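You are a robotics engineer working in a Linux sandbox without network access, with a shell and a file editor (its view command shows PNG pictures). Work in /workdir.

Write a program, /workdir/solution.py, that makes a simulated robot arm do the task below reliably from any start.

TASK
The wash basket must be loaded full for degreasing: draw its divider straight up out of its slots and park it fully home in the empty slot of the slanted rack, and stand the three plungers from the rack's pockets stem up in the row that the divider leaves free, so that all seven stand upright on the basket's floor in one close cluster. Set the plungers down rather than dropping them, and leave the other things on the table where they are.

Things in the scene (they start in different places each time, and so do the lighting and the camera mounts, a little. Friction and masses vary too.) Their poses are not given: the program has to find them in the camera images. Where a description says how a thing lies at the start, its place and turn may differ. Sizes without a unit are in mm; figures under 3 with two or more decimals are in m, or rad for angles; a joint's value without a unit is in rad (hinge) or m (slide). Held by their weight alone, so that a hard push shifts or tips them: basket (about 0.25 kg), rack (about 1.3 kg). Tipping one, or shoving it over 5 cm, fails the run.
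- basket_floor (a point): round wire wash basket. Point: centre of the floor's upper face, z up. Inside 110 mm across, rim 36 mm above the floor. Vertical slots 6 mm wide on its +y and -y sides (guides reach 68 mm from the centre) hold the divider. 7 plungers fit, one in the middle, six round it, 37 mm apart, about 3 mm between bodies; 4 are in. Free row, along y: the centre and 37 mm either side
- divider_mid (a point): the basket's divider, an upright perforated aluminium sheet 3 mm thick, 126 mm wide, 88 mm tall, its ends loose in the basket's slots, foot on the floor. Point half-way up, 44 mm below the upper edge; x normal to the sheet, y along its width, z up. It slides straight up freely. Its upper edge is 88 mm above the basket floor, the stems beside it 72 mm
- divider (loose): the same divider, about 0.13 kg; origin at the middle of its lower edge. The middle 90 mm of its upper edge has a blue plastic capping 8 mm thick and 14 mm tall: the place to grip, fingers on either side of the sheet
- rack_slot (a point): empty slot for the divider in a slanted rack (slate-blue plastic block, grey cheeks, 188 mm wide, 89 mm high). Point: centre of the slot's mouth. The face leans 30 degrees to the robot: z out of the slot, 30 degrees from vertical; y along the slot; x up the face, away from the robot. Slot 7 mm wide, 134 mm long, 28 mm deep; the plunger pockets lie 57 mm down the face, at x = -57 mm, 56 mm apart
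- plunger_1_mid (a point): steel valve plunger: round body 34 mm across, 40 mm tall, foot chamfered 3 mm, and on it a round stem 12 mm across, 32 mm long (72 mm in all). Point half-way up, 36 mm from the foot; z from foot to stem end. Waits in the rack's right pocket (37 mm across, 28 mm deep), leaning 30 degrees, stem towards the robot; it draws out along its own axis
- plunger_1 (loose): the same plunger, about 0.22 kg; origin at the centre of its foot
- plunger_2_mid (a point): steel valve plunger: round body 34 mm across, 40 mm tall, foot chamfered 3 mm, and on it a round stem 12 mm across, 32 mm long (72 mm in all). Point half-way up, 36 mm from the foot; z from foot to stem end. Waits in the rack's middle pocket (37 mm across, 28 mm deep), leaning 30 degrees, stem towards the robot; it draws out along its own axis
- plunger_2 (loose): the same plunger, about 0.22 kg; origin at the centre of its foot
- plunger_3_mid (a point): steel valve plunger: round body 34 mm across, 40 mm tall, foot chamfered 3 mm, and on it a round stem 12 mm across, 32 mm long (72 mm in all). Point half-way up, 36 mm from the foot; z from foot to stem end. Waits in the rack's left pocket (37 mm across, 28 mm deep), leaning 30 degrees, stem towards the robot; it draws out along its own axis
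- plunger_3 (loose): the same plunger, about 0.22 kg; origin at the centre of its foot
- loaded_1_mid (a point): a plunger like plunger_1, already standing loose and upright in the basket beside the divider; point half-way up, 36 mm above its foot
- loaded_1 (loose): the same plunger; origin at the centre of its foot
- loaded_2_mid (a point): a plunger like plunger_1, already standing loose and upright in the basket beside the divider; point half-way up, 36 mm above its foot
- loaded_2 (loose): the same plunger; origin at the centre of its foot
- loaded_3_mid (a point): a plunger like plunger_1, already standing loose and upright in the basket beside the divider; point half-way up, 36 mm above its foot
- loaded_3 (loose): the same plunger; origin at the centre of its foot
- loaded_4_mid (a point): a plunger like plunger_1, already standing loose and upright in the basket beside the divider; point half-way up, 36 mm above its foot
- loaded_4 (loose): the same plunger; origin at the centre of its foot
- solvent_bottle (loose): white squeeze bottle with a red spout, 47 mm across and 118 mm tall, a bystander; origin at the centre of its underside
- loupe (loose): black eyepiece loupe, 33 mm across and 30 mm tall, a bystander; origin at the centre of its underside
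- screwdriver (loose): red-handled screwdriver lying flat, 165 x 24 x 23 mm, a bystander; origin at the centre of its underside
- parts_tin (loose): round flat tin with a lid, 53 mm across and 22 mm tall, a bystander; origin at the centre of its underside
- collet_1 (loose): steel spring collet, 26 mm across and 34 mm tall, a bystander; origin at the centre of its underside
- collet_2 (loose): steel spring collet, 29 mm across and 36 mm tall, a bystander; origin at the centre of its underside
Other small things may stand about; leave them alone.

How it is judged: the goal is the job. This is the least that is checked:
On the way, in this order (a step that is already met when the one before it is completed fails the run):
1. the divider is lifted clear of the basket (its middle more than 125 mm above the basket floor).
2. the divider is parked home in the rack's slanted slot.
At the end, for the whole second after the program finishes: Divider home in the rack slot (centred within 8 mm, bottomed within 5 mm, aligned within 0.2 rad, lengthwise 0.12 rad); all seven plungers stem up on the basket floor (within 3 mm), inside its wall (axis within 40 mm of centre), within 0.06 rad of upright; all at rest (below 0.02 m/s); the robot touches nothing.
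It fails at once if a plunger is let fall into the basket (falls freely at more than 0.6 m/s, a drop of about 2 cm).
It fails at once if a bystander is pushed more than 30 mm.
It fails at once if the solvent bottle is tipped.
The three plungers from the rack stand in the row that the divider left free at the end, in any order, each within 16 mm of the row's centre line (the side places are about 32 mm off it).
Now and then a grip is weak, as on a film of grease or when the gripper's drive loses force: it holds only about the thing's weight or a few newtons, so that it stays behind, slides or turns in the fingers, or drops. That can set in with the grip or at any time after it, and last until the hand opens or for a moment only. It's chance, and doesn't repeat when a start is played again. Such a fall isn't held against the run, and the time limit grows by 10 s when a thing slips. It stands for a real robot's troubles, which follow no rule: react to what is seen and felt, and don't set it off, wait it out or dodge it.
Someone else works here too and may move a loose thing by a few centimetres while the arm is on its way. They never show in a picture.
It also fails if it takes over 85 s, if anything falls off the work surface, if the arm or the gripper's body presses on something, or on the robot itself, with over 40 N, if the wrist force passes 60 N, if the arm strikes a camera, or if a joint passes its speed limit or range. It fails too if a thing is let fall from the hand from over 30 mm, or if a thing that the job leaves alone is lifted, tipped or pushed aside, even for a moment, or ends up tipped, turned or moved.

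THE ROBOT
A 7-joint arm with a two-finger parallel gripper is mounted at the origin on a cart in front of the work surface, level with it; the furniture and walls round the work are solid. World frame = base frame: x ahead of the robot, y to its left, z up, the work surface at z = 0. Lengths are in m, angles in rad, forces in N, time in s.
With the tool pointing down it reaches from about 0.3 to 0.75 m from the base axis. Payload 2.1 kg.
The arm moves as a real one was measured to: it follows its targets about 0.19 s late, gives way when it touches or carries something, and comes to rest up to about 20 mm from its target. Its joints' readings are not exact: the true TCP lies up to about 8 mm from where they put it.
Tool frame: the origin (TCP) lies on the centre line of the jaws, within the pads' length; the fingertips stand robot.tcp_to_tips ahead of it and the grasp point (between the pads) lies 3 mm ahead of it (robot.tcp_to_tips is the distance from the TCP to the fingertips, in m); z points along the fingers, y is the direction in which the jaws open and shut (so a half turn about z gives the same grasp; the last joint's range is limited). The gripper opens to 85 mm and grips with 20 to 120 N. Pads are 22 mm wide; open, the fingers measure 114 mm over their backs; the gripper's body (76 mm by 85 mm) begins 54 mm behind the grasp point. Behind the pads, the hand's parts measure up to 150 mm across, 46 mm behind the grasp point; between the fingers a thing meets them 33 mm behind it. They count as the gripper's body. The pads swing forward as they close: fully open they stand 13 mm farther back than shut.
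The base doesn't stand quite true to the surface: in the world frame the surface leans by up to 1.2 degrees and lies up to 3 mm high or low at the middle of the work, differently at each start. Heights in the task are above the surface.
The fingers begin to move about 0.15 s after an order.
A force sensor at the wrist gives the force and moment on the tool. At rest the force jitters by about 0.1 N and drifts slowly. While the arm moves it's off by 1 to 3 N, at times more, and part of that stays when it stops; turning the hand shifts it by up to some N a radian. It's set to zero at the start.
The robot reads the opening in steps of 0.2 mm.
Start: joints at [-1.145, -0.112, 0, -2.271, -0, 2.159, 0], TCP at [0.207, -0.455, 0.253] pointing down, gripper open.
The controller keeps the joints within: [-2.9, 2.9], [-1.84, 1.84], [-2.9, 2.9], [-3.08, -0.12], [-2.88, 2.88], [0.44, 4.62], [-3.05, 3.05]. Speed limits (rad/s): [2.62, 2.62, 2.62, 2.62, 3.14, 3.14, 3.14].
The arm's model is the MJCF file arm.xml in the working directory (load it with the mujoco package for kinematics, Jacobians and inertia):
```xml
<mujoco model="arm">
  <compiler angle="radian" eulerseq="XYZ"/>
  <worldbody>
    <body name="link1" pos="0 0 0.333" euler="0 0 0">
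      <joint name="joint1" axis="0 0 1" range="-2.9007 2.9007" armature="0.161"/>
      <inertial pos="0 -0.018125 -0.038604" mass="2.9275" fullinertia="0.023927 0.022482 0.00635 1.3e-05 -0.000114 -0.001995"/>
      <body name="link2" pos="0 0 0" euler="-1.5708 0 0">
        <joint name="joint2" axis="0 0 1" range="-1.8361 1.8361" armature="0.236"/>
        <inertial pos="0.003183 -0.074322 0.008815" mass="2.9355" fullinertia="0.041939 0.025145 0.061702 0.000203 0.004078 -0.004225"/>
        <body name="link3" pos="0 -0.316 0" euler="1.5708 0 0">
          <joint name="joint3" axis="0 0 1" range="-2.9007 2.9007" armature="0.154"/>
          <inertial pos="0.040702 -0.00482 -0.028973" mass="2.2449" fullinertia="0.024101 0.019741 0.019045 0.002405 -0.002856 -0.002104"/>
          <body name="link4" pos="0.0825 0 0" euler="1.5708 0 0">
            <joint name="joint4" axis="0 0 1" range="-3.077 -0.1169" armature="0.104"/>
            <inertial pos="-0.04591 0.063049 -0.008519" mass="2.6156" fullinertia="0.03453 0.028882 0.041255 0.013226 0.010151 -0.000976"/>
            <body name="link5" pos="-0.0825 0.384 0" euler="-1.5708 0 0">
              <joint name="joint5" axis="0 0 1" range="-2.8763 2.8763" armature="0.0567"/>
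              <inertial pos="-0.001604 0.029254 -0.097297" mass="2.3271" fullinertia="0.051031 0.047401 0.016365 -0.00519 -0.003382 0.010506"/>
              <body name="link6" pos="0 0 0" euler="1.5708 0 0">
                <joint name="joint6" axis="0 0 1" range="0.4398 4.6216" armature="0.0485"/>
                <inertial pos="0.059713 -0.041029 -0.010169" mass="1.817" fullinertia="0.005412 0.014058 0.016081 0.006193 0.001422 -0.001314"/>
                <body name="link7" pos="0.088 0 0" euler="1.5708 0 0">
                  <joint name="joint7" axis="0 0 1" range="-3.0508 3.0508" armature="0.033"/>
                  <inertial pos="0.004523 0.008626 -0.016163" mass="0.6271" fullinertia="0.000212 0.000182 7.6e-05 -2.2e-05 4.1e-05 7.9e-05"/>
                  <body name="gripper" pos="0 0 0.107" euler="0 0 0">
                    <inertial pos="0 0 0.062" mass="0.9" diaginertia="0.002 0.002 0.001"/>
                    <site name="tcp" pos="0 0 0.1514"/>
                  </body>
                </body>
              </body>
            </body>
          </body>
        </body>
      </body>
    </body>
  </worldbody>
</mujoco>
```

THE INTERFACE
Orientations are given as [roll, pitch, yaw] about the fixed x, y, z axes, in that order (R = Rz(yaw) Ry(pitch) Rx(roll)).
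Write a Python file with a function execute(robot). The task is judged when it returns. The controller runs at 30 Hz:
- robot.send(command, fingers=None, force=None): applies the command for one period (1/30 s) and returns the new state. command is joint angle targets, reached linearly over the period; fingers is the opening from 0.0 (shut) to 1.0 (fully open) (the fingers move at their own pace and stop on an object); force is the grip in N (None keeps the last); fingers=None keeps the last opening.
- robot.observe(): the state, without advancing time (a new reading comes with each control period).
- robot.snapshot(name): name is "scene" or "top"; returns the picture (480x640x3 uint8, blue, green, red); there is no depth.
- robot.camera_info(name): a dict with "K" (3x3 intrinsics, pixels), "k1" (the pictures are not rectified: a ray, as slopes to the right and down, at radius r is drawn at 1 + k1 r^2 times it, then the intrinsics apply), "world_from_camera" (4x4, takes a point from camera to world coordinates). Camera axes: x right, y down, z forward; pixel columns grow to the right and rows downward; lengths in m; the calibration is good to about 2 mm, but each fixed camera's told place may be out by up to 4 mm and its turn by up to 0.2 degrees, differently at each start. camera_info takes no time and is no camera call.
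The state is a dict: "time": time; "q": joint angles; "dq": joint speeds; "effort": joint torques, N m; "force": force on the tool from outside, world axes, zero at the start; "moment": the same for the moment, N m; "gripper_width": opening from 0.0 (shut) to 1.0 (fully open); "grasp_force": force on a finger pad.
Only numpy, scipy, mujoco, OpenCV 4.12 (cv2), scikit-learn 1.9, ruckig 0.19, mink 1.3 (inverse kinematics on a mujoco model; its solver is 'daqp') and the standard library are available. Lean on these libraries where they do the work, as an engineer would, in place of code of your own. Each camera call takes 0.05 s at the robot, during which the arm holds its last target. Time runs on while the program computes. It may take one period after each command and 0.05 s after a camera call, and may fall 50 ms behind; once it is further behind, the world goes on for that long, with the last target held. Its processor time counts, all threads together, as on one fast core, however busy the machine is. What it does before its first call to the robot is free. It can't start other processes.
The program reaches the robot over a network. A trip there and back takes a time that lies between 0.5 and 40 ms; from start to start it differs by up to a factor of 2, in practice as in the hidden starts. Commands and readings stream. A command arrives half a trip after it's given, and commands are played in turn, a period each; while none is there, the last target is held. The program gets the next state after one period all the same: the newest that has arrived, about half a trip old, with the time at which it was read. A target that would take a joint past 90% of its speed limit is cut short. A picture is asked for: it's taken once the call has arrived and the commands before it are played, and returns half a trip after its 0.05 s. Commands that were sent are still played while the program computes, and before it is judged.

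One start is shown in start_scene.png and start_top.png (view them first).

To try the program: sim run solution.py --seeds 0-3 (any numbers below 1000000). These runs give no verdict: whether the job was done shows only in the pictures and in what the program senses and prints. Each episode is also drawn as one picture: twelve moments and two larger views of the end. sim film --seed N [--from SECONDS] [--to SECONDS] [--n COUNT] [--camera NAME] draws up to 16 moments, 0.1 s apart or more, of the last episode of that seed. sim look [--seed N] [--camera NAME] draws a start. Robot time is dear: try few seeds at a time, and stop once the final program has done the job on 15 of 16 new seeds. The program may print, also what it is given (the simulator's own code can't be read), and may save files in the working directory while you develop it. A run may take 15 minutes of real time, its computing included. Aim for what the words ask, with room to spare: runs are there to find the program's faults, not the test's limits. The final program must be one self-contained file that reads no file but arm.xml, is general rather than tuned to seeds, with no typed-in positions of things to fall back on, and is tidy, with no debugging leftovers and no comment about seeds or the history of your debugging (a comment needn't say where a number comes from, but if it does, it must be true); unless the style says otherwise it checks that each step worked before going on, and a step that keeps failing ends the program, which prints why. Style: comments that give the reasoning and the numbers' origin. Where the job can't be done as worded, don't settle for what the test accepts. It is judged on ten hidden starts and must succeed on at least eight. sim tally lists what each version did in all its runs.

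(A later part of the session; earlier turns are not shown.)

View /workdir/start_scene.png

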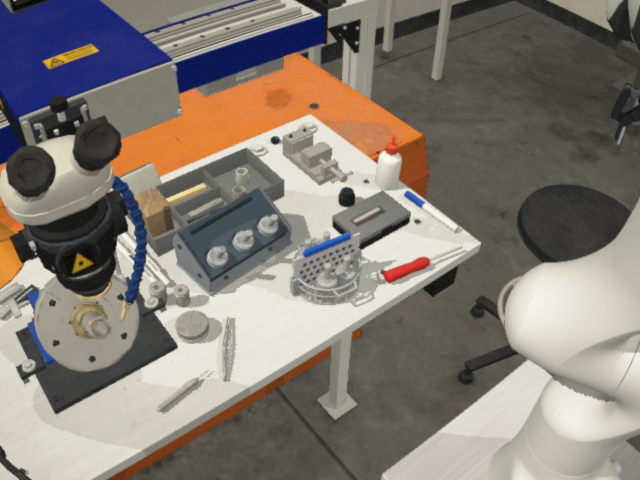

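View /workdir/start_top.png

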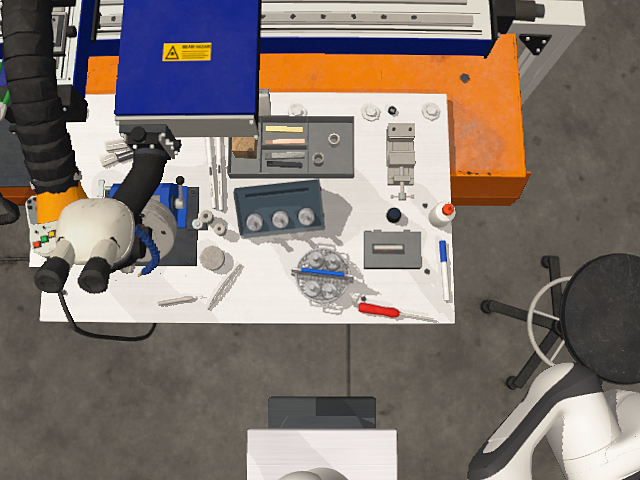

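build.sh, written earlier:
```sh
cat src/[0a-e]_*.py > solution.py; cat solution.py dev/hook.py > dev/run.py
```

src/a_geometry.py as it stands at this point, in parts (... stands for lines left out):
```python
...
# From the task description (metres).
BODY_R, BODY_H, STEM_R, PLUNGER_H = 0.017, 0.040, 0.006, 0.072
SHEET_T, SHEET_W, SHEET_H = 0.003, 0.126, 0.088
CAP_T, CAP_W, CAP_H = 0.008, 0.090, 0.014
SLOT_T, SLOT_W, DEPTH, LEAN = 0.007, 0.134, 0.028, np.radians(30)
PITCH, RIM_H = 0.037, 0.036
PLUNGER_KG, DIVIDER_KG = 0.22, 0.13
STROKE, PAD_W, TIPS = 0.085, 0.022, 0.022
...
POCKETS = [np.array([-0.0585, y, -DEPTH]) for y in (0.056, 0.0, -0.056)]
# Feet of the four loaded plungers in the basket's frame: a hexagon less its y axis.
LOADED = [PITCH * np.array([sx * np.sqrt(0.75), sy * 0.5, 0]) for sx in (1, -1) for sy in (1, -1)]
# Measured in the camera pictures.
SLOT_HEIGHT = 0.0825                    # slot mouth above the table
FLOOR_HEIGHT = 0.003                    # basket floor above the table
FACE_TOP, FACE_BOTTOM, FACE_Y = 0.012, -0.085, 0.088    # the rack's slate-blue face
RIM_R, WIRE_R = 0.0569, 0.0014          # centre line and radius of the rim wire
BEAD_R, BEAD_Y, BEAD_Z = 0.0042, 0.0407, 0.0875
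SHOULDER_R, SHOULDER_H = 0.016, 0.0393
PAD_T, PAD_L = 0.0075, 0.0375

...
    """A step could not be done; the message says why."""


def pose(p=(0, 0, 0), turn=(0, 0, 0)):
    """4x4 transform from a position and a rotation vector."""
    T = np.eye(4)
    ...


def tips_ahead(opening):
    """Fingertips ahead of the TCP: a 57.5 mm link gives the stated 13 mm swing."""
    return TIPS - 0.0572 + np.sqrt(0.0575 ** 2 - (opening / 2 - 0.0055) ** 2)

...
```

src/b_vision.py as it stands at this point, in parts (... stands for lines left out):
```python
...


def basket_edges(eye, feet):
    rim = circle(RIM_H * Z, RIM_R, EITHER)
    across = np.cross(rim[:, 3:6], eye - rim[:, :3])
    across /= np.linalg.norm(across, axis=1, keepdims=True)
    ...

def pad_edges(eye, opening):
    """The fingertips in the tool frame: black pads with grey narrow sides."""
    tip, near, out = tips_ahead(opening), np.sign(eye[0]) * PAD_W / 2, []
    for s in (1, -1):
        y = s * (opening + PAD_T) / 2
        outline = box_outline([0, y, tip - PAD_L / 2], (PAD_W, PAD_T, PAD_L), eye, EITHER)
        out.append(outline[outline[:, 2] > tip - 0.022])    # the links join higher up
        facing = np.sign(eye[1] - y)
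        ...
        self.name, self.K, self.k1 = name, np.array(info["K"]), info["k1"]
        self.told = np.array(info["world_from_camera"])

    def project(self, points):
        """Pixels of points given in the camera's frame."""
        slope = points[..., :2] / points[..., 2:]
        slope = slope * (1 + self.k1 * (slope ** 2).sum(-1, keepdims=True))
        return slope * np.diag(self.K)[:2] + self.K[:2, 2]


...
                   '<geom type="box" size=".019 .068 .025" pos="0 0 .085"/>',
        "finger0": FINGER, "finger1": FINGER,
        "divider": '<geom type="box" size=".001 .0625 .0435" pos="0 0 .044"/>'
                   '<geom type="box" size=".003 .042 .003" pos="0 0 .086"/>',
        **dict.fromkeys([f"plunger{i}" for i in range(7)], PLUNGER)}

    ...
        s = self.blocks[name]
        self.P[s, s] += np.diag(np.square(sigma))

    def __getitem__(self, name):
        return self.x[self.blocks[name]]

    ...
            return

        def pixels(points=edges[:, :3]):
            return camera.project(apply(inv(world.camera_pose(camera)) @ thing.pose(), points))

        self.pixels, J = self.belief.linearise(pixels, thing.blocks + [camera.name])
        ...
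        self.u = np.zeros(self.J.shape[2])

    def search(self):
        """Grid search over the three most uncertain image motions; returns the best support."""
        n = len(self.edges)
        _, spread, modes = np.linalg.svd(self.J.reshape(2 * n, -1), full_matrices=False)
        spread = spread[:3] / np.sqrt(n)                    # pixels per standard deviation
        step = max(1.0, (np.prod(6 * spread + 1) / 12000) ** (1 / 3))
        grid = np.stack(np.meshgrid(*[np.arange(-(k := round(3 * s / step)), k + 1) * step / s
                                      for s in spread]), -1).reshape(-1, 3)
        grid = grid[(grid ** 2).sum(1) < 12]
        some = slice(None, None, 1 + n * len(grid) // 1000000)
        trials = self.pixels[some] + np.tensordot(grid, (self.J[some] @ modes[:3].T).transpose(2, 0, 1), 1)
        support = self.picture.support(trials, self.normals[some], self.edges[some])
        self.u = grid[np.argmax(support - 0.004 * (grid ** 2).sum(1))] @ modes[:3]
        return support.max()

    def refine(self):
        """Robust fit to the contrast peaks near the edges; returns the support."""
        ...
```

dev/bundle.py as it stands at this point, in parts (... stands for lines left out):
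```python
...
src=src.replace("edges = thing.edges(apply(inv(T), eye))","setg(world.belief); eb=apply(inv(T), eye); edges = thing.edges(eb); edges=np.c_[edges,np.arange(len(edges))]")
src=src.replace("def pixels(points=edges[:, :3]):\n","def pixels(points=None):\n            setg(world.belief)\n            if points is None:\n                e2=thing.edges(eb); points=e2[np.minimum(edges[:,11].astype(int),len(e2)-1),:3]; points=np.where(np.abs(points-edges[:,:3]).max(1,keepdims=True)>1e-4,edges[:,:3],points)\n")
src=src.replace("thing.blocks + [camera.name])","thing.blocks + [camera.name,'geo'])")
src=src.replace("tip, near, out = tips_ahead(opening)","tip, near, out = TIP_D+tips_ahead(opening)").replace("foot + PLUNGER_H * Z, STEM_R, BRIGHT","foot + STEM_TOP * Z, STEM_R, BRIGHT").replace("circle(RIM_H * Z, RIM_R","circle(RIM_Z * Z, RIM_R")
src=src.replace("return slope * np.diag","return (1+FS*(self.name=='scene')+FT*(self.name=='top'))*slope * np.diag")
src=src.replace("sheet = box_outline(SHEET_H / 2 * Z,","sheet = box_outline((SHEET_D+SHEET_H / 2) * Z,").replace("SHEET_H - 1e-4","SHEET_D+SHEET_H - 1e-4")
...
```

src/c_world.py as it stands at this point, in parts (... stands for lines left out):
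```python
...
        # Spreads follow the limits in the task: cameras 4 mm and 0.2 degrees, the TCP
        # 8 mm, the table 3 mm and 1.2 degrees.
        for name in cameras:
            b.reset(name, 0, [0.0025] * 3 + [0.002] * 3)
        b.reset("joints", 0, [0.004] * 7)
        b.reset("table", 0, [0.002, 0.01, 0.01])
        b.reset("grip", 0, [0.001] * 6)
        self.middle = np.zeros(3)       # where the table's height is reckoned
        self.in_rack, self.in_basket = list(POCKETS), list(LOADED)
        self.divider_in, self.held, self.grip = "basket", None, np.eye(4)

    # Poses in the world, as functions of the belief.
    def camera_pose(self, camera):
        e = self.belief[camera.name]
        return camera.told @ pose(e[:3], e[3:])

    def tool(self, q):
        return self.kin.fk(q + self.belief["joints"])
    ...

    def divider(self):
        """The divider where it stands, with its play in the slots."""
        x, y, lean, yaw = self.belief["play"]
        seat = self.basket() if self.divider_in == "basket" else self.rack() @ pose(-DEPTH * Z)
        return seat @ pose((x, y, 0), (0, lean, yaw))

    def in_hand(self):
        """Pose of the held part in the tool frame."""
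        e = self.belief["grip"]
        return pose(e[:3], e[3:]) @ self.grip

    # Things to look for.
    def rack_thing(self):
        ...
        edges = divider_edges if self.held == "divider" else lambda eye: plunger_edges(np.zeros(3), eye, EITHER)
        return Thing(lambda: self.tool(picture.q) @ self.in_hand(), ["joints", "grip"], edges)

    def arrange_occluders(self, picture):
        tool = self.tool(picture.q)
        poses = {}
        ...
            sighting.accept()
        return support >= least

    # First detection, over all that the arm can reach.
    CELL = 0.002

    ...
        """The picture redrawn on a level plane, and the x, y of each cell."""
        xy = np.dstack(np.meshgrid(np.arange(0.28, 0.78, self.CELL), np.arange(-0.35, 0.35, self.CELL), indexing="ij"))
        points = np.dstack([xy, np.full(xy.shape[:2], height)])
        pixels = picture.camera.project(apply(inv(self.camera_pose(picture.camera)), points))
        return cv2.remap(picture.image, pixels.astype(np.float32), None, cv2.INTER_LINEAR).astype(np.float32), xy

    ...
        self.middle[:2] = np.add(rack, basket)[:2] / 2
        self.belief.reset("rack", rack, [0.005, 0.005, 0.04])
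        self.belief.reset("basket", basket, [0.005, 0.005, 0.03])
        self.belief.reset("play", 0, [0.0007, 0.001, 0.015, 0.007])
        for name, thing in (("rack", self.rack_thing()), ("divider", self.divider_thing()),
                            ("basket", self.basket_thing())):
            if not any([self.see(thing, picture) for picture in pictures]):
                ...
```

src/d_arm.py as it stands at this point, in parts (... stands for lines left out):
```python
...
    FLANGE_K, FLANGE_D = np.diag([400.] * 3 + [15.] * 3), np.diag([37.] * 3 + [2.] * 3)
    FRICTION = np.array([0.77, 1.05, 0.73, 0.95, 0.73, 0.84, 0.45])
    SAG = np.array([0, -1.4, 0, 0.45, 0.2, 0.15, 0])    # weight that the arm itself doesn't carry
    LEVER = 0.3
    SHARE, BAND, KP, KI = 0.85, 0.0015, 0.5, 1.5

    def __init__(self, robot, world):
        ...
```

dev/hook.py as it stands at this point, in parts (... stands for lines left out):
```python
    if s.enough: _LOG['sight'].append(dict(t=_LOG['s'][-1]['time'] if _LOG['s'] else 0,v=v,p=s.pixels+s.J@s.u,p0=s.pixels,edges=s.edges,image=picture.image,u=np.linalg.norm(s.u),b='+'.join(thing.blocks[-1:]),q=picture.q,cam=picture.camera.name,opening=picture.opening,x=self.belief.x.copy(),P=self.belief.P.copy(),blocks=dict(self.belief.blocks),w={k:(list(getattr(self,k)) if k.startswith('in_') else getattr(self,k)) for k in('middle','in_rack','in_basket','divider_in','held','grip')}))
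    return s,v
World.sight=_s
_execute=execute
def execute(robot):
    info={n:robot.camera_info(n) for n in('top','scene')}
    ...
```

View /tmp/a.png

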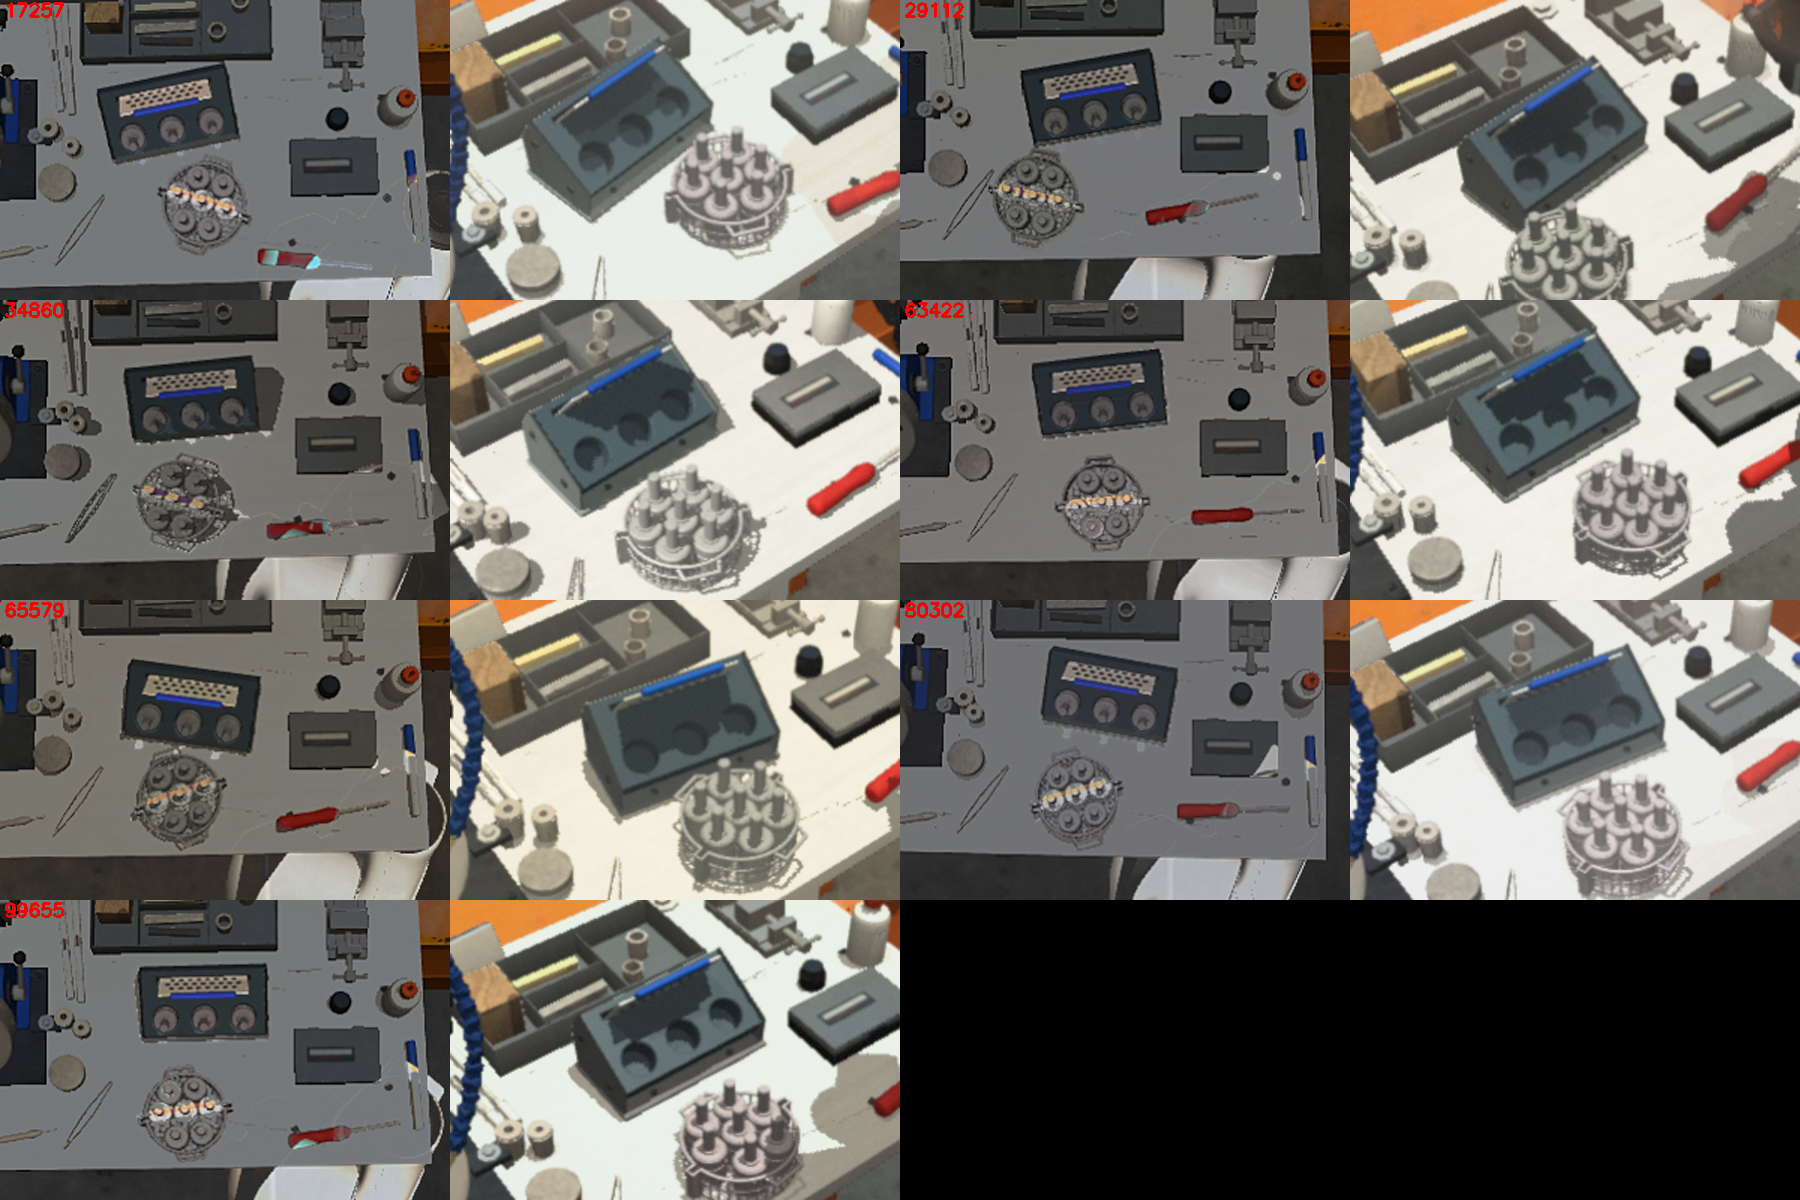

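```bash
cd /workdir; mkdir -p old; mv data/r*.pkl old/; cp -r src old/src
cat > src/0_head.py <<'E'
"""Load the wash basket: park its divider in the rack, then stand three plungers in it.

The slot and the gaps in the basket leave 2 to 3 mm, while the cameras and the arm's
readings are each out by more than that. Three things close the gap:

* World fits edge models of the parts and of the fingertips to the pictures. One
  Kalman filter holds the parts' poses together with the errors of the cameras and
  the joints, so that only the small error of hand against part remains.
* Arm cancels the friction and sag of the soft arm, and follows paths to about 1 mm.
* Job makes each last approach by feel, checks each step, and looks for a part again
  if it has been moved or has slipped.
"""
E
python - <<'E'
s=open('src/a_geometry.py').read()
a=s.index('# Measured in the camera'); b=s.index('X, Y, Z =')
s=s[:a]+'''# Not in the description: fitted to camera pictures and to contact heights.
SLOT_HEIGHT, FLOOR_HEIGHT = 0.0792, 0.0043              # slot mouth and basket floor over the table
FACE_TOP, FACE_BOTTOM, FACE_Y = 0.0118, -0.085, 0.088   # the rack's slate-blue face
RIM_R, RIM_Z, WIRE_R = 0.0565, 0.0348, 0.0014           # centre line and radius of the rim wire
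BEAD_R, BEAD_Y, BEAD_Z = 0.0037, 0.0405, 0.0845         # the capping as it shows: a round bead
SHOULDER_R, SHOULDER_Z = 0.016, 0.0378                  # outline of a plunger's bright shoulder
PAD_T, PAD_SHORT = 0.009, 0.0017                        # a pad as it shows, ending short of the tip

'''+s[b:]
s=s.replace("CAP_T, CAP_W, CAP_H = 0.008, 0.090, 0.014","CAP_T, CAP_W = 0.008, 0.090").replace("PITCH, RIM_H = 0.037, 0.036","PITCH, RIM_H = 0.037, 0.036")
s=s.replace('''def pose(p=''','''class Slipped(Exception):
    """The part is no longer in the hand; it has to be looked for."""


def pose(p=''')
s=s.replace('''    """Fingertips ahead of the TCP: a 57.5 mm link gives the stated 13 mm swing."""''','''    """Fingertips ahead of the TCP. They swing on an arc, here one that gives the stated 13 mm."""''')
open('src/a_geometry.py','w').write(s)

s=open('src/b_vision.py').read()
s=s.replace('SHOULDER_H','SHOULDER_Z').replace('circle(RIM_H * Z, RIM_R','circle(RIM_Z * Z, RIM_R')
s=s.replace('''    tip, near, out = tips_ahead(opening), np''','''    tip, near, out = tips_ahead(opening) - PAD_SHORT, np''')
s=s.replace('''box_outline([0, y, tip - PAD_L / 2], (PAD_W, PAD_T, PAD_L), eye, EITHER)''','''box_outline([0, y, tip - 0.02], (PAD_W, PAD_T, 0.04), eye, EITHER)''')
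s=s.replace('''    def project(self, points):
        """Pixels of points given in the camera's frame."""''','''    def project(self, points, zoom=0.0):
        """Pixels of points given in the camera's frame; zoom is the focal length's error."""''').replace("return slope * np.diag","return (1 + zoom) * slope * np.diag")
s=s.replace("return camera.project(apply(inv(world.camera_pose(camera)) @ thing.pose(), points))","return world.project(camera, apply(thing.pose(), points))")
s=s.replace('''size=".003 .042 .003" pos="0 0 .086"''','''size=".0025 .042 .0025" pos="0 0 .0845"''')
s=s.replace('''    def __getitem__''','''    def save(self):
        return self.x.copy(), self.P.copy()

    def restore(self, saved):
        self.x, self.P = saved[0].copy(), saved[1].copy()

    def __getitem__''')
s=s.replace('''"""Grid search over the three most uncertain image motions; returns the best support."""''','''"""Grid search over the three most uncertain image motions, out to 3 sigma."""''').replace("        return support.max()\n","")
s=s.replace('''        grid = np.stack(np.meshgrid(*[np.arange(-(k := round(3 * s / step)), k + 1) * step / s
                                      for s in spread]), -1).reshape(-1, 3)
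''','''        axes = [np.arange(-round(3 * s / step), round(3 * s / step) + 1) * step / s for s in spread]
        grid = np.stack(np.meshgrid(*axes), -1).reshape(-1, 3)
''')
open('src/b_vision.py','w').write(s)

s=open('src/c_world.py').read()
s=s.replace("b.reset(name, 0, [0.0025] * 3 + [0.002] * 3)","b.reset(name, 0, [0.0025] * 3 + [0.002] * 3 + [0.003])     # place, turn, focal length")
s=s.replace('''        b.reset("grip", 0, [0.001] * 6)
''','''        for name in ("grip", "play", "stray"):      # small corrections to poses, set when needed
            b.reset(name, 0, [0.0] * 6)
''')
s=s.replace('''        e = self.belief[camera.name]
        return camera.told @ pose(e[:3], e[3:])
''','''        return camera.told @ self.correction(camera.name)

    def project(self, camera, points):
        return camera.project(apply(inv(self.camera_pose(camera)), points), self.belief[camera.name][6])
''').replace('''    def camera_pose(self''','''    def correction(self, name):
        return pose(self.belief[name][:3], self.belief[name][3:6])

    def camera_pose(self''')
s=s.replace('''        x, y, lean, yaw = self.belief["play"]
''','').replace("seat @ pose((x, y, 0), (0, lean, yaw))",'seat @ self.correction("play")')
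s=s.replace('''        e = self.belief["grip"]
        return pose(e[:3], e[3:]) @ self.grip
''','''        return self.correction("grip") @ self.grip

    def seat_divider(self, where):
        """Expect the divider in the basket's slots, or leaning on the lower lip of the rack's."""
        self.divider_in = where
        lean = 0.0 if where == "basket" else -(SLOT_T - SHEET_T) / DEPTH
        self.belief.reset("play", [-lean * 0.01, 0, 0, 0, lean, 0], [0.0008, 0.0012, 0.0003, 0.002, 0.015, 0.007])

    def take(self, kind, standing, grasp, q):
        """Record that the part at standing() is now held, about as `grasp` intended.

        The pads centre the part and square it up; along the pads it stays as it stood.
        """
        self.held, self.grip = kind, inv(grasp)
        self.belief.reset("grip", 0, [0.02, 0.0002, 0.02, 0.003, 0.1, 0.003])

        def mismatch():
            held, stood = self.in_hand(), inv(self.tool(q)) @ standing()
            return np.r_[(held - stood)[:3, 3], rotvec(held @ inv(stood))[1]]

        self.belief.constrain(mismatch, list(self.belief.blocks), [0.0007, 0.002, 0.0005, 0.01])

    def held_in(self, frame, q):
        """Origin of the held part in the given frame."""
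        return (inv(frame) @ self.tool(q) @ self.in_hand())[:3, 3]

    def touch(self, frame, height, q):
        """Record that the held part rests at this height in frame()."""
        self.belief.constrain(lambda: self.held_in(frame(), q)[2:] - height, list(self.belief.blocks), [0.0008])
''')
s=s.replace('''    def arrange_occluders''','''    def stray_thing(self, base, edges):
        """One plunger by itself, near the pose `base`."""
        return Thing(lambda: base @ self.correction("stray"), ["stray"], edges)

    def arrange_occluders''')
s=s.replace('''    # First detection''','''    def follow(self, thing, pictures, jump, least=0.3):
        """Like see(), for a thing whose last block may have jumped by about `jump`.

        A fit far from where the thing was is believed only if it is clearly the better
        one. Returns the best support and whether the thing has moved.
        """
        def fit():
            supports, counts = [], []
            for picture in pictures:
                sighting, support = self.sight(thing, picture)
                if support >= least:
                    sighting.accept()
                supports.append(support)
                counts.append(len(sighting.edges) + 1)
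            return np.average(supports, weights=counts)

        before = self.belief.save()
        near, unmoved = fit(), self.belief.save()
        self.belief.restore(before)
        self.belief.loosen(thing.blocks[-1], jump)
        if fit() < max(least, 1.15 * near + 0.03):
            self.belief.restore(unmoved)
            return near, False
        # Fit once more, now that the model is drawn from the right place.
        self.belief.loosen(thing.blocks[-1], 0.15 * np.array(jump))
        return fit(), True

    # First detection''')
s=s.replace("picture.camera.project(apply(inv(self.camera_pose(picture.camera)), points))","self.project(picture.camera, points)")
s=s.replace('''        self.belief.reset("play", 0, [0.0007, 0.001, 0.015, 0.007])
''','''        self.seat_divider("basket")
''')
open('src/c_world.py','w').write(s)

s=open('src/d_arm.py').read()
a=s.index("    def feel"); b=s.index("    def relax")
s=s[:a]+'''    def feel(self, legs, limit=4.0):
        """From rest, advance along the fingers until `limit` newtons resist; True if they did.

        legs is a list of (distance, speed). The tool gives way sideways, so that chamfers
        can guide it. That force is taken from the moment, which is far quieter than the
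        force reading while the arm moves.
        """
        tare, strikes = self.mean_wrench(4), 0
        for distance, speed in legs:
            axis, aside = self.aim[:3, 2], np.zeros(3)
            for T in self.straight(self.aim @ pose(distance * Z), speed):
                load = self.mean_wrench(2) - tare
                resistance, push = -load[:3] @ axis, np.cross(load[3:], axis) / self.LEVER
                size = np.linalg.norm(push) + 1e-9
                # Beyond 0.7 N of noise, yield 6 mm/s for each newton.
                aside += push / size * np.clip(0.006 * (size - 0.7), 0, 0.02) * DT
                strikes = strikes + 1 if resistance > limit else 0
                if strikes >= 2:
                    self.relax(0.2)
                    return True
                self.step(shifted(T, aside), learn=size < 0.7 and resistance < 1.5)
        return False

'''+s[b:]
s=s.replace("    LEVER = 0.3\n    SHARE, BAND, KP, KI = 0.85, 0.0015, 0.5, 1.5","""    # Tuned on a model of this arm with its delay. Cancelling all the friction would make it hunt.
    SHARE, BAND, KP, KI = 0.85, 0.0015, 0.5, 1.5
    LEVER = 0.3     # from the point that the moment is read about to a held part""")
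open('src/d_arm.py','w').write(s)
E
cat > src/e_job.py <<'E'
# ---------------------------------------------------------------- the job
FLIP = pose(turn=np.pi * X)     # the tool pointing down a part's z axis, jaws along its y
SQUEEZE = 70.0                  # newtons; thirty times a plunger's weight
TRIES = 3
# Grips are as deep as there is room for, which leaves a weakly held part far to slide.
# On the capping the tips end 2 mm below the stems' tops and pass between the stems.
CAP_GRIP, CAP_OPENING = 0.070, 0.028
# On a stem the tips end 4 mm above the shoulder. In the basket the jaws lie along the row
# and open to 21 mm only, which keeps their backs 6 mm from the next stem.
STEM_GRASP = pose((BODY_H + 0.004 + TIPS) * Z) @ FLIP
STEM_OPENING, ROW_OPENING = 0.032, 0.021
# The row's ends are filled first, while there is room to enter them 1.5 mm inboard,
# away from the wall that is only 1 mm off.
ROW = [PITCH * Y, -PITCH * Y, np.zeros(3)]
INBOARD = 0.0015
CARRY = 0.1     # height of a plunger's foot over the basket floor: 28 mm above the stems
# How far things may jump: moved by someone (x, y, yaw), or in a weak grip (pose in the tool).
SHOVE = [0.016, 0.016, 0.08]
SLIDE = [0.002, 0, 0.008, 0, 0.12, 0]
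ASKEW = [0.004, 0.004, 0.006, 0.03, 0.1, 0.06]      # a divider that has fallen back


class Job:
    def __init__(self, robot, kinematics):
        self.robot = robot
        self.world = World(kinematics, {name: Camera(name, robot.camera_info(name)) for name in ("top", "scene")})
        self.arm = Arm(robot, self.world)
        self.row = list(ROW)        # places still to fill

    def say(self, text):
        print(f"{self.arm.time:5.1f} s  {text}")

    def look(self, *names):
        """Pictures from the cameras; the arm must be at rest."""
        return [Picture(self.world.cameras[name], self.robot.snapshot(name),
                        np.array(self.arm.state["q"]), self.arm.opening) for name in names]

    def has_moved(self, name, thing, pictures):
        moved = self.world.follow(thing, pictures, SHOVE)[1]
        if moved:
            self.say(f"the {name} has been moved")
        return moved

    def stand_clear(self):
        """Take the arm out of both cameras' view of the work, and look."""
        arm, centre = self.arm, self.world.basket()[:3, 3]
        high = shifted(arm.aim, max(0.2 - arm.aim[2, 3], 0.01) * Z)
        arm.transfer(high, pose(centre + [-0.09, -0.25, 0.22]) @ FLIP)
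        arm.settle(0.003)
        pictures = self.look("top", "scene")
        self.has_moved("rack", self.world.rack_thing(), pictures)
        self.has_moved("basket", self.world.basket_thing(), pictures)
        return pictures

    # Holding things.
    def grip(self, kind, standing, grasp, opening, width, mass):
        """From just above the part, go down on it by feel and close the fingers."""
        arm, world = self.arm, self.world
        clear = 0.022 if kind == "divider" else 0.034       # the tips about 5 mm above the part
        arm.order_fingers(opening)
        arm.slide(standing() @ pose(clear * Z) @ grasp)
        arm.settle(0.0015)
        if arm.feel([(clear - 0.005, 0.06), (0.005, 0.03)]):
            arm.slide(arm.aim @ pose(-0.003 * Z))           # closing swings the tips forward
        arm.order_fingers(0.0, SQUEEZE)
        arm.wait(0.2)
        for _ in range(8):
            before = arm.opening
            arm.relax(0.1)
            if abs(arm.opening - before) < 3e-4 and arm.opening < opening - 0.003:
                break
        # The pads give about 2 mm under this grip.
        if abs(arm.opening - (width - 0.001)) > 0.003:
            raise Slipped(f"the fingers closed to {arm.opening * 1000:.1f} mm on the {kind}")
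        world.take(kind, standing, grasp, arm.state["q"])
        arm.payload = mass

    def check_held(self):
        """Both grips read 6 mm or more; fingers that have lost their part run shut."""
        if self.arm.opening < 0.0035:
            raise Slipped(f"the {self.world.held} has left the fingers")

    def has_slid(self, pictures):
        """Measure how the part sits in the hand; True if that has changed."""
        self.check_held()
        # A plunger in the hand's shadow shows faintly, hence the low bar.
        moved = self.world.follow(self.world.held_thing(pictures[0]), pictures, SLIDE, least=0.18)[1]
        if moved:
            self.say(f"the {self.world.held} has shifted in the fingers")
        return moved

    def tool_for(self, T):
        """The tool pose that puts the held part at T."""
        return T @ inv(self.world.in_hand())

    def release(self, opening, retreat):
        arm = self.arm
        arm.order_fingers(opening)
        arm.payload, self.world.held = 0.0, None
        arm.wait(0.4, learn=False)
        arm.slide(arm.aim @ pose(-retreat * Z), 0.15)

    # The divider.
    def cap_grasp(self):
        """Of the two grips half a turn apart, the one that keeps joint 7 farther from its limits."""
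        world, ready = self.world, np.array([0, 0.2, 0, -2.4, 0, 2.6, 0])
        grasps = [pose((CAP_GRIP + TIPS) * Z, side * np.pi / 2 * Z) @ FLIP for side in (1, -1)]
        return min(grasps, key=lambda grasp: max(abs(world.kin.reach_pose(seat @ grasp, ready)[6])
                                                 for seat in (world.basket(), world.rack())))

    def pick_divider(self):
        arm, world, grasp = self.arm, self.world, self.cap_grasp()
        arm.order_fingers(0.036)    # wide enough for the camera to see both pads
        for _ in range(TRIES):
            arm.transfer(world.divider() @ pose(0.08 * Z) @ grasp, world.divider() @ pose(0.038 * Z) @ grasp, speed=1.5)
            arm.settle(0.0015)
            pictures = self.look("scene")
            world.see(world.pads_thing(pictures[0]), pictures[0])
            seat = world.basket_thing() if world.divider_in == "basket" else world.rack_thing()
            if not self.has_moved(world.divider_in, seat, pictures):
                break
        world.see(world.divider_thing(), pictures[0])
        self.grip("divider", world.divider, grasp, CAP_OPENING, CAP_T, DIVIDER_KG)

    def draw_divider(self):
        """Straight up: slowly out of the 36 mm slots, then until the foot is 35 mm over the stems."""
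        arm, world = self.arm, self.world
        up = world.basket()[:3, 2]
        for lift, speed in ((0.042, 0.08), (0.065, 0.2)):
            arm.slide(shifted(arm.aim, lift * up), speed)
            self.check_held()
        arm.settle(0.002)
        self.has_slid(self.look("scene"))
        if world.held_in(world.basket(), arm.state["q"])[2] < 0.1:
            arm.slide(shifted(arm.aim, 0.02 * up))
        self.say("divider drawn")

    def park_divider(self):
        arm, world = self.arm, self.world

        def above(height, dx=0.0, dy=0.0):
            return self.tool_for(world.rack() @ pose((dx, dy, height)))

        # The first waypoint keeps the sheet over the plungers, which stand 44 mm off the face.
        arm.transfer(above(0.06), above(0.022))
        # If the sheet misses, try a slot's free width (4 mm, 8 mm along it) to each side.
        for dx, dy in ((0, 0), (0.003, 0), (-0.003, 0), (0, 0.005), (0, -0.005), (0.006, 0), (-0.006, 0)):
            for _ in range(TRIES):
                arm.settle(0.0015)
                pictures = self.look("scene", "top")
                if not (self.has_moved("rack", world.rack_thing(), pictures) | self.has_slid(pictures)):
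                    break
                arm.slide(above(0.022))
            arm.slide(above(0.007, dx, dy))
            arm.settle()
            stopped = arm.feel([(0.013, 0.025), (0.017, 0.05), (0.013, 0.02)])
            self.check_held()
            depth = -world.held_in(world.rack(), arm.state["q"])[2]
            if stopped and abs(depth - DEPTH) < 0.005:
                break
            if not stopped:
                # The hand went on past the bottom, so the sheet slid in a weak grip. Only
                # the cameras can tell whether it is in the slot or stands on the face.
                arm.settle(0.002)
                self.has_slid(self.look("scene", "top"))
                if world.held_in(world.rack(), arm.state["q"])[2] < -DEPTH / 2:
                    break
            self.say(f"the divider stopped {depth * 1000:.0f} mm into the slot")
            arm.slide(arm.aim @ pose(-(depth + 0.015) * Z), 0.08)
        else:
            raise Failure("the divider does not go into the rack's slot")
        if stopped:
            world.touch(world.rack, -DEPTH, arm.state["q"])
        world.seat_divider("rack")
        self.release(0.036, 0.045)

    def divider_is_home(self, pictures):
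        support, _ = self.world.follow(self.world.divider_thing(), pictures, ASKEW, least=0.5)
        if support < 0.5:
            raise Slipped("the divider is not to be seen in the slot")
        return self.world.belief["play"][2] < 0.004

    def find_divider(self):
        """After a slip the divider can be gripped again if it stands in the basket or the slot."""
        pictures = self.stand_clear()
        for where in ("basket", "rack"):
            self.world.seat_divider(where)
            if self.world.follow(self.world.divider_thing(), pictures, ASKEW, least=0.5)[0] > 0.55:
                return pictures
        raise Failure("the divider has fallen where its capping cannot be gripped from above")

    def move_divider(self):
        arm, world = self.arm, self.world
        for _ in range(TRIES + 1):
            try:
                self.pick_divider()
                if world.divider_in == "basket":
                    self.draw_divider()
                else:
                    arm.slide(arm.aim @ pose(-0.035 * Z))
                self.park_divider()
                self.hover_over(self.pocket_pose(world.in_rack[0]))
                home = self.divider_is_home(self.look("top", "scene"))
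            except Slipped as slip:
                self.say(slip)
                self.release(CAP_OPENING, 0.03)
                pictures = self.find_divider()
                home = world.divider_in == "rack" and self.divider_is_home(pictures)
            if home:
                self.say("divider parked")
                return
        raise Failure("the divider could not be parked")

    # The plungers.
    def pocket_pose(self, pocket):
        return lambda: self.world.rack() @ pose(pocket)

    def hover_over(self, standing):
        """Bring the tips 22 mm over the stem, higher than the parked divider, coming in along the axis."""
        arm, goal = self.arm, standing() @ pose(0.05 * Z) @ STEM_GRASP
        if np.linalg.norm((goal - arm.aim)[:3, 3]) > 0.005:
            arm.transfer(goal @ pose(-0.035 * Z), goal)
            arm.settle(0.002)

    def pick_from_rack(self, pocket):
        arm, world, standing = self.arm, self.world, self.pocket_pose(pocket)
        for _ in range(TRIES):
            self.hover_over(standing)
            if not self.has_moved("rack", world.rack_thing(), self.look("scene", "top")):
                break
        world.in_rack = [p for p in world.in_rack if p is not pocket]
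        self.grip("plunger", standing, STEM_GRASP, STEM_OPENING, 2 * STEM_R, PLUNGER_KG)
        # Out of the 28 mm pocket along its axis; a stem that stays behind has then left the pads.
        arm.slide(arm.aim @ pose(-0.045 * Z), 0.08)
        self.check_held()
        return arm.aim @ pose(-0.045 * Z)

    def pick_upright(self, standing):
        """Grip a plunger that has fallen on its foot, and lift it to the carrying height."""
        arm = self.arm
        self.hover_over(lambda: standing)
        self.grip("plunger", lambda: standing, STEM_GRASP, ROW_OPENING, 2 * STEM_R, PLUNGER_KG)
        arm.slide(arm.aim @ pose(-0.045 * Z), 0.06)
        self.check_held()
        return arm.aim @ pose(-(CARRY - 0.045) * Z)

    def place_plunger(self, via):
        arm, world, place = self.arm, self.world, self.row[0]
        entry = place * (1 - INBOARD / PITCH)

        def above(height, offset=(0, 0)):
            return self.tool_for(world.basket() @ pose(entry + [*offset, height]))

        arm.transfer(via, above(CARRY))
        # If the foot lands on a neighbour or the rim, try a ring round the place, inboard first.
        inward = -np.pi / 2 * (np.sign(place[1]) or 1)
        ring = [0.004 * np.array([np.cos(inward + a), np.sin(inward + a)]) for a in (0, 1.3, -1.3, 2.5, -2.5)]
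        last = np.inf
        for offset in [(0, 0), *ring]:
            for _ in range(TRIES):
                arm.settle(0.002)
                pictures = self.look("scene")
                world.see(world.pads_thing(pictures[0]), pictures[0])
                if not (self.has_slid(pictures) | self.has_moved("basket", world.basket_thing(), pictures)):
                    break
                arm.slide(above(CARRY))
            arm.slide(above(0.08, offset))
            arm.settle()
            # Fast past the stems, slowly past the shoulders and the rim, and slowly on to the floor.
            stopped = arm.feel([(0.034, 0.08), (0.014, 0.025), (0.026, 0.05), (0.018, 0.02)], limit=5.0)
            self.check_held()
            foot = world.held_in(world.basket(), arm.state["q"])
            # Only the floor lies below the rim: the same height twice means that the stem has slid.
            if foot[2] < 0.005 or (foot[2] < RIM_H - 0.01 and abs(foot[2] - last) < 0.002):
                break
            self.say(f"the plunger stopped {foot[2] * 1000:.0f} mm above the floor")
            last = foot[2]
            arm.slide(arm.aim @ pose(-(CARRY - foot[2]) * Z), 0.12)
        else:
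            raise Failure("a plunger does not go down into its place")
        if stopped and abs(foot[2]) < 0.004:
            world.touch(world.basket, 0.0, arm.state["q"])
        self.stands_at(foot * [1, 1, 0], place)
        self.release(ROW_OPENING, 0.05)

    def stands_at(self, foot, place):
        self.world.in_basket.append(foot)
        self.row = [p for p in self.row if p is not place]
        self.say(f"{len(self.world.in_basket)} plungers in the basket")

    def find_plunger(self):
        """After a slip: returns the plunger's pose if it must be picked up from where it stands."""
        world, pictures = self.world, self.stand_clear()
        for pocket in POCKETS:
            if not any(pocket is p for p in world.in_rack) and world.pocket_support(pocket, pictures) > 0.45:
                world.in_rack.insert(0, pocket)
                return None
        support, foot = max((world.fit_upright(world.basket(), y * Y, pictures)
                             for y in np.linspace(-PITCH, PITCH, 7)
                             if all(np.linalg.norm(y * Y - p) > 0.028 for p in world.in_basket)),
                            key=lambda fit: fit[0])
        if support < 0.45:
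            raise Failure("a plunger has fallen over, or out of sight")
        for place in self.row:
            if np.linalg.norm(foot - place) < 0.004:
                self.stands_at(foot, place)
                return None
        return world.basket() @ pose(foot)

    def load_plungers(self):
        slips, stray = 0, None
        while self.row:
            try:
                self.arm.order_fingers(STEM_OPENING)
                via = self.pick_from_rack(self.world.in_rack[0]) if stray is None else self.pick_upright(stray)
                self.place_plunger(via)
                stray = None
            except Slipped as slip:
                self.say(slip)
                slips += 1
                self.release(ROW_OPENING, 0.05)
                if slips > TRIES:
                    raise Failure("the plungers keep slipping") from slip
                stray = self.find_plunger()

    def inspect(self):
        """Look at the finished work from clear of it."""
        world, pictures = self.world, self.stand_clear()
        fits = [world.fit_upright(world.basket(), foot, pictures) for foot in world.in_basket]
        self.say(' '.join('%.2f %s' % (s, (f * 1e3).round(1)) for s, f in fits))
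        if min(support for support, _ in fits) < 0.35:
            raise Failure("not all seven plungers are seen upright in the basket")
        if not self.divider_is_home(pictures):
            raise Failure("the divider is not seen home in its slot")
        self.say("done: seven plungers upright in the basket, divider home")

    def run(self):
        self.world.survey(self.look("top", "scene"))
        self.move_divider()
        self.load_plungers()
        self.inspect()


def execute(robot):
    job = Job(robot, Kinematics())
    try:
        job.run()
    except (Failure, Slipped) as failure:
        job.say(f"stopped: {failure}")
E
python - <<'E'
s=open('src/c_world.py').read()
s=s.replace('''    # First detection''','''    def fit_stray(self, base, edges, pictures, spread):
        """Mean support for one plunger near `base`, and its offset. The belief is left as it was."""
        saved, supports = self.belief.save(), []
        self.belief.reset("stray", 0, spread)
        for picture in pictures:
            sighting, support = self.sight(self.stray_thing(base, edges), picture)
            if sighting.enough:
                sighting.accept()
                supports.append(support)
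        offset = self.belief["stray"][:3].copy()
        self.belief.restore(saved)
        return np.mean(supports or [0.0]), offset

    def pocket_support(self, pocket, pictures):
        return self.fit_stray(self.rack() @ pose(pocket), lambda eye: plunger_edges(np.zeros(3), eye, BRIGHT, DEPTH),
                              pictures, [0.001, 0.001, 0, 0, 0, 0])[0]

    def fit_upright(self, frame, foot, pictures):
        """Support for a plunger standing near `foot` in the given frame, and where its foot is."""
        support, offset = self.fit_stray(frame @ pose(foot), lambda eye: standing_edges(np.zeros(3), eye),
                                         pictures, [0.0025, 0.0025, 0, 0, 0, 0])
        return support, foot + offset

    # First detection''')
open('src/c_world.py','w').write(s)
s=open('dev/hook.py').read()
s=s.replace("_execute=execute",'''_follow=World.follow
def _f(self,thing,pictures,*a,**k):
    n=len(_LOG['sight']); r=_follow(self,thing,pictures,*a,**k); _LOG.setdefault('follow',[]).append((thing.blocks[-1],n,[round(s['v'],2) for s in _LOG['sight'][n:]],r)); return r
World.follow=_f
_touch=World.touch
def _to(self,frame,h,q):
    print('    touch',((self.held_in(frame(),q)-h*Z)*1e3).round(1),'grip',(self.belief['grip']*1e3).round(1)); _touch(self,frame,h,q)
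World.touch=_to
_execute=execute''')
open('dev/hook.py','w').write(s)
E
sh dev/build.sh; sim run dev/run.py --seeds 8-11
```

```text
seed 8: ran (54.55 s, 0.47 s of it while the program computed)
  peaks (forces smoothed over 0.04 s; joint_speed as a share of its limit): {'wrist_N': 6.41, 'joint_speed': 0.59}
  printed:
      6.6 s  divider drawn
        touch [ 0.8  1.  -1. ] grip [-1.5 -0.2 -2.9 -1.8 -1.2  0.4]
     14.9 s  divider parked
        touch [ 2.6 37.1 -0.6] grip [-0.9 -0.1  1.1 -0.1  1.1  0. ]
     24.7 s  5 plungers in the basket
        touch [  2.7 -34.4  -0.7] grip [-0.3 -0.1  0.2 -0.1 -0.4 -0. ]
     36.9 s  6 plungers in the basket
        touch [ 2.6  1.3 -0.5] grip [-0.5 -0.2  0.8 -0.1 -0.6  0. ]
     49.9 s  7 plungers in the basket
     52.9 s  0.63 [32.6 18.4 -0. ] 0.60 [ 32.7 -18.4   0. ] 0.64 [-31.7  18.8   0. ] 0.63 [-31.7 -18.5   0. ] 0.69 [ 2.3 37.2  0. ] 0.64 [  1.9 -34.2   0. ] 0.68 [2.1 1.4 0. ]
     52.9 s  done: seven plungers upright in the basket, divider home
    tag 80045
seed 9: ran (55.98 s, 0.87 s of it while the program computed)
  peaks (forces smoothed over 0.04 s; joint_speed as a share of its limit): {'wrist_N': 6.65, 'joint_speed': 0.57}
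  printed:
      6.8 s  divider drawn
     15.5 s  divider parked
        touch [ 2.3 35.8  0.3] grip [-0.2 -0.   0.6 -0.5 -0.4  0. ]
     24.7 s  5 plungers in the basket
        touch [  2.4 -35.6   0.3] grip [-0.1 -0.   0.2 -0.5 -0.9 -0. ]
     38.3 s  6 plungers in the basket
        touch [ 2.7 -0.  -0.2] grip [-0.2 -0.1  0.6  0.3  2.3 -0. ]
     51.3 s  7 plungers in the basket
     54.2 s  0.66 [32.7 18.2 -0. ] 0.60 [ 32.1 -18.5  -0. ] 0.68 [-31.2  18.3  -0. ] 0.68 [-31.6 -18.3  -0. ] 0.71 [ 1.7 36.  -0. ] 0.64 [  1.8 -35.    0. ] 0.69 [ 2.3  0.4 -0. ]
     54.2 s  done: seven plungers upright in the basket, divider home
    tag 44997
seed 10: ran (55.04 s, 0.57 s of it while the program computed)
  peaks (forces smoothed over 0.04 s; joint_speed as a share of its limit): {'wrist_N': 5.98, 'joint_speed': 0.55}
  printed:
      6.5 s  divider drawn
        touch [ 1.4  0.3 -1.4] grip [ 0.4  0.1  0.3  0.7 -8.1  1.5]
     15.6 s  divider parked
        touch [ 2.8 35.7 -0.5] grip [ 0.4 -0.2  1.2  0.4 -3.7 -0. ]
     26.0 s  5 plungers in the basket
        touch [  2.4 -35.6   0.9] grip [ 0.  -0.1  0.5  0.9 -1.  -0. ]
     37.1 s  6 plungers in the basket
        touch [2.4 0.2 0.9] grip [ 0.1 -0.1  0.1 -0.6 -1.   0. ]
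     50.4 s  7 plungers in the basket
     53.4 s  0.50 [33.  18.6  0. ] 0.55 [ 32.5 -18.7   0. ] 0.59 [-31.2  18.5   0. ] 0.48 [-31.8 -18.5   0. ] 0.59 [ 3.2 36.5  0. ] 0.61 [  2.  -35.1   0. ] 0.63 [2.  1.2 0. ]
     53.4 s  done: seven plungers upright in the basket, divider home
    tag 09463
seed 11: ran (61.09 s, 0.57 s of it while the program computed)
  peaks (forces smoothed over 0.04 s; joint_speed as a share of its limit): {'wrist_N': 6.74, 'joint_speed': 0.55}
  printed:
      6.7 s  divider drawn
        touch [ 1.   0.4 -1.2] grip [-0.5  0.   3.1 -4.  -7.9  0.6]
     15.3 s  divider parked
        touch [ 1.4 36.8 -0.2] grip [-1.4 -0.2  1.1 -0.2  3.4  0. ]
     24.8 s  5 plungers in the basket
        touch [  1.5 -34.1  -0.2] grip [-0.3 -0.2  1.   0.   3.7  0. ]
     37.7 s  6 plungers in the basket
        touch [2.1 1.1 1.1] grip [-2.9 -0.2  3.   0.4 -3.6  0. ]
     56.3 s  7 plungers in the basket
     59.4 s  0.52 [32.4 18.4 -0. ] 0.56 [ 31.7 -18.8   0. ] 0.61 [-31.7  18.6  -0. ] 0.59 [-31.3 -18.7  -0. ] 0.57 [ 1.2 36.8 -0. ] 0.53 [  0.9 -34.    0. ] 0.56 [1.8 1.6 0. ]
     59.4 s  done: seven plungers upright in the basket, divider home
    tag 08469
seed 8 drawn, picture: /workdir/pics/film_20_8.png
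seed 9 drawn, picture: /workdir/pics/film_20_9.png
seed 10 drawn, picture: /workdir/pics/film_20_10.png
seed 11 drawn, picture: /workdir/pics/film_20_11.png
4 run
```

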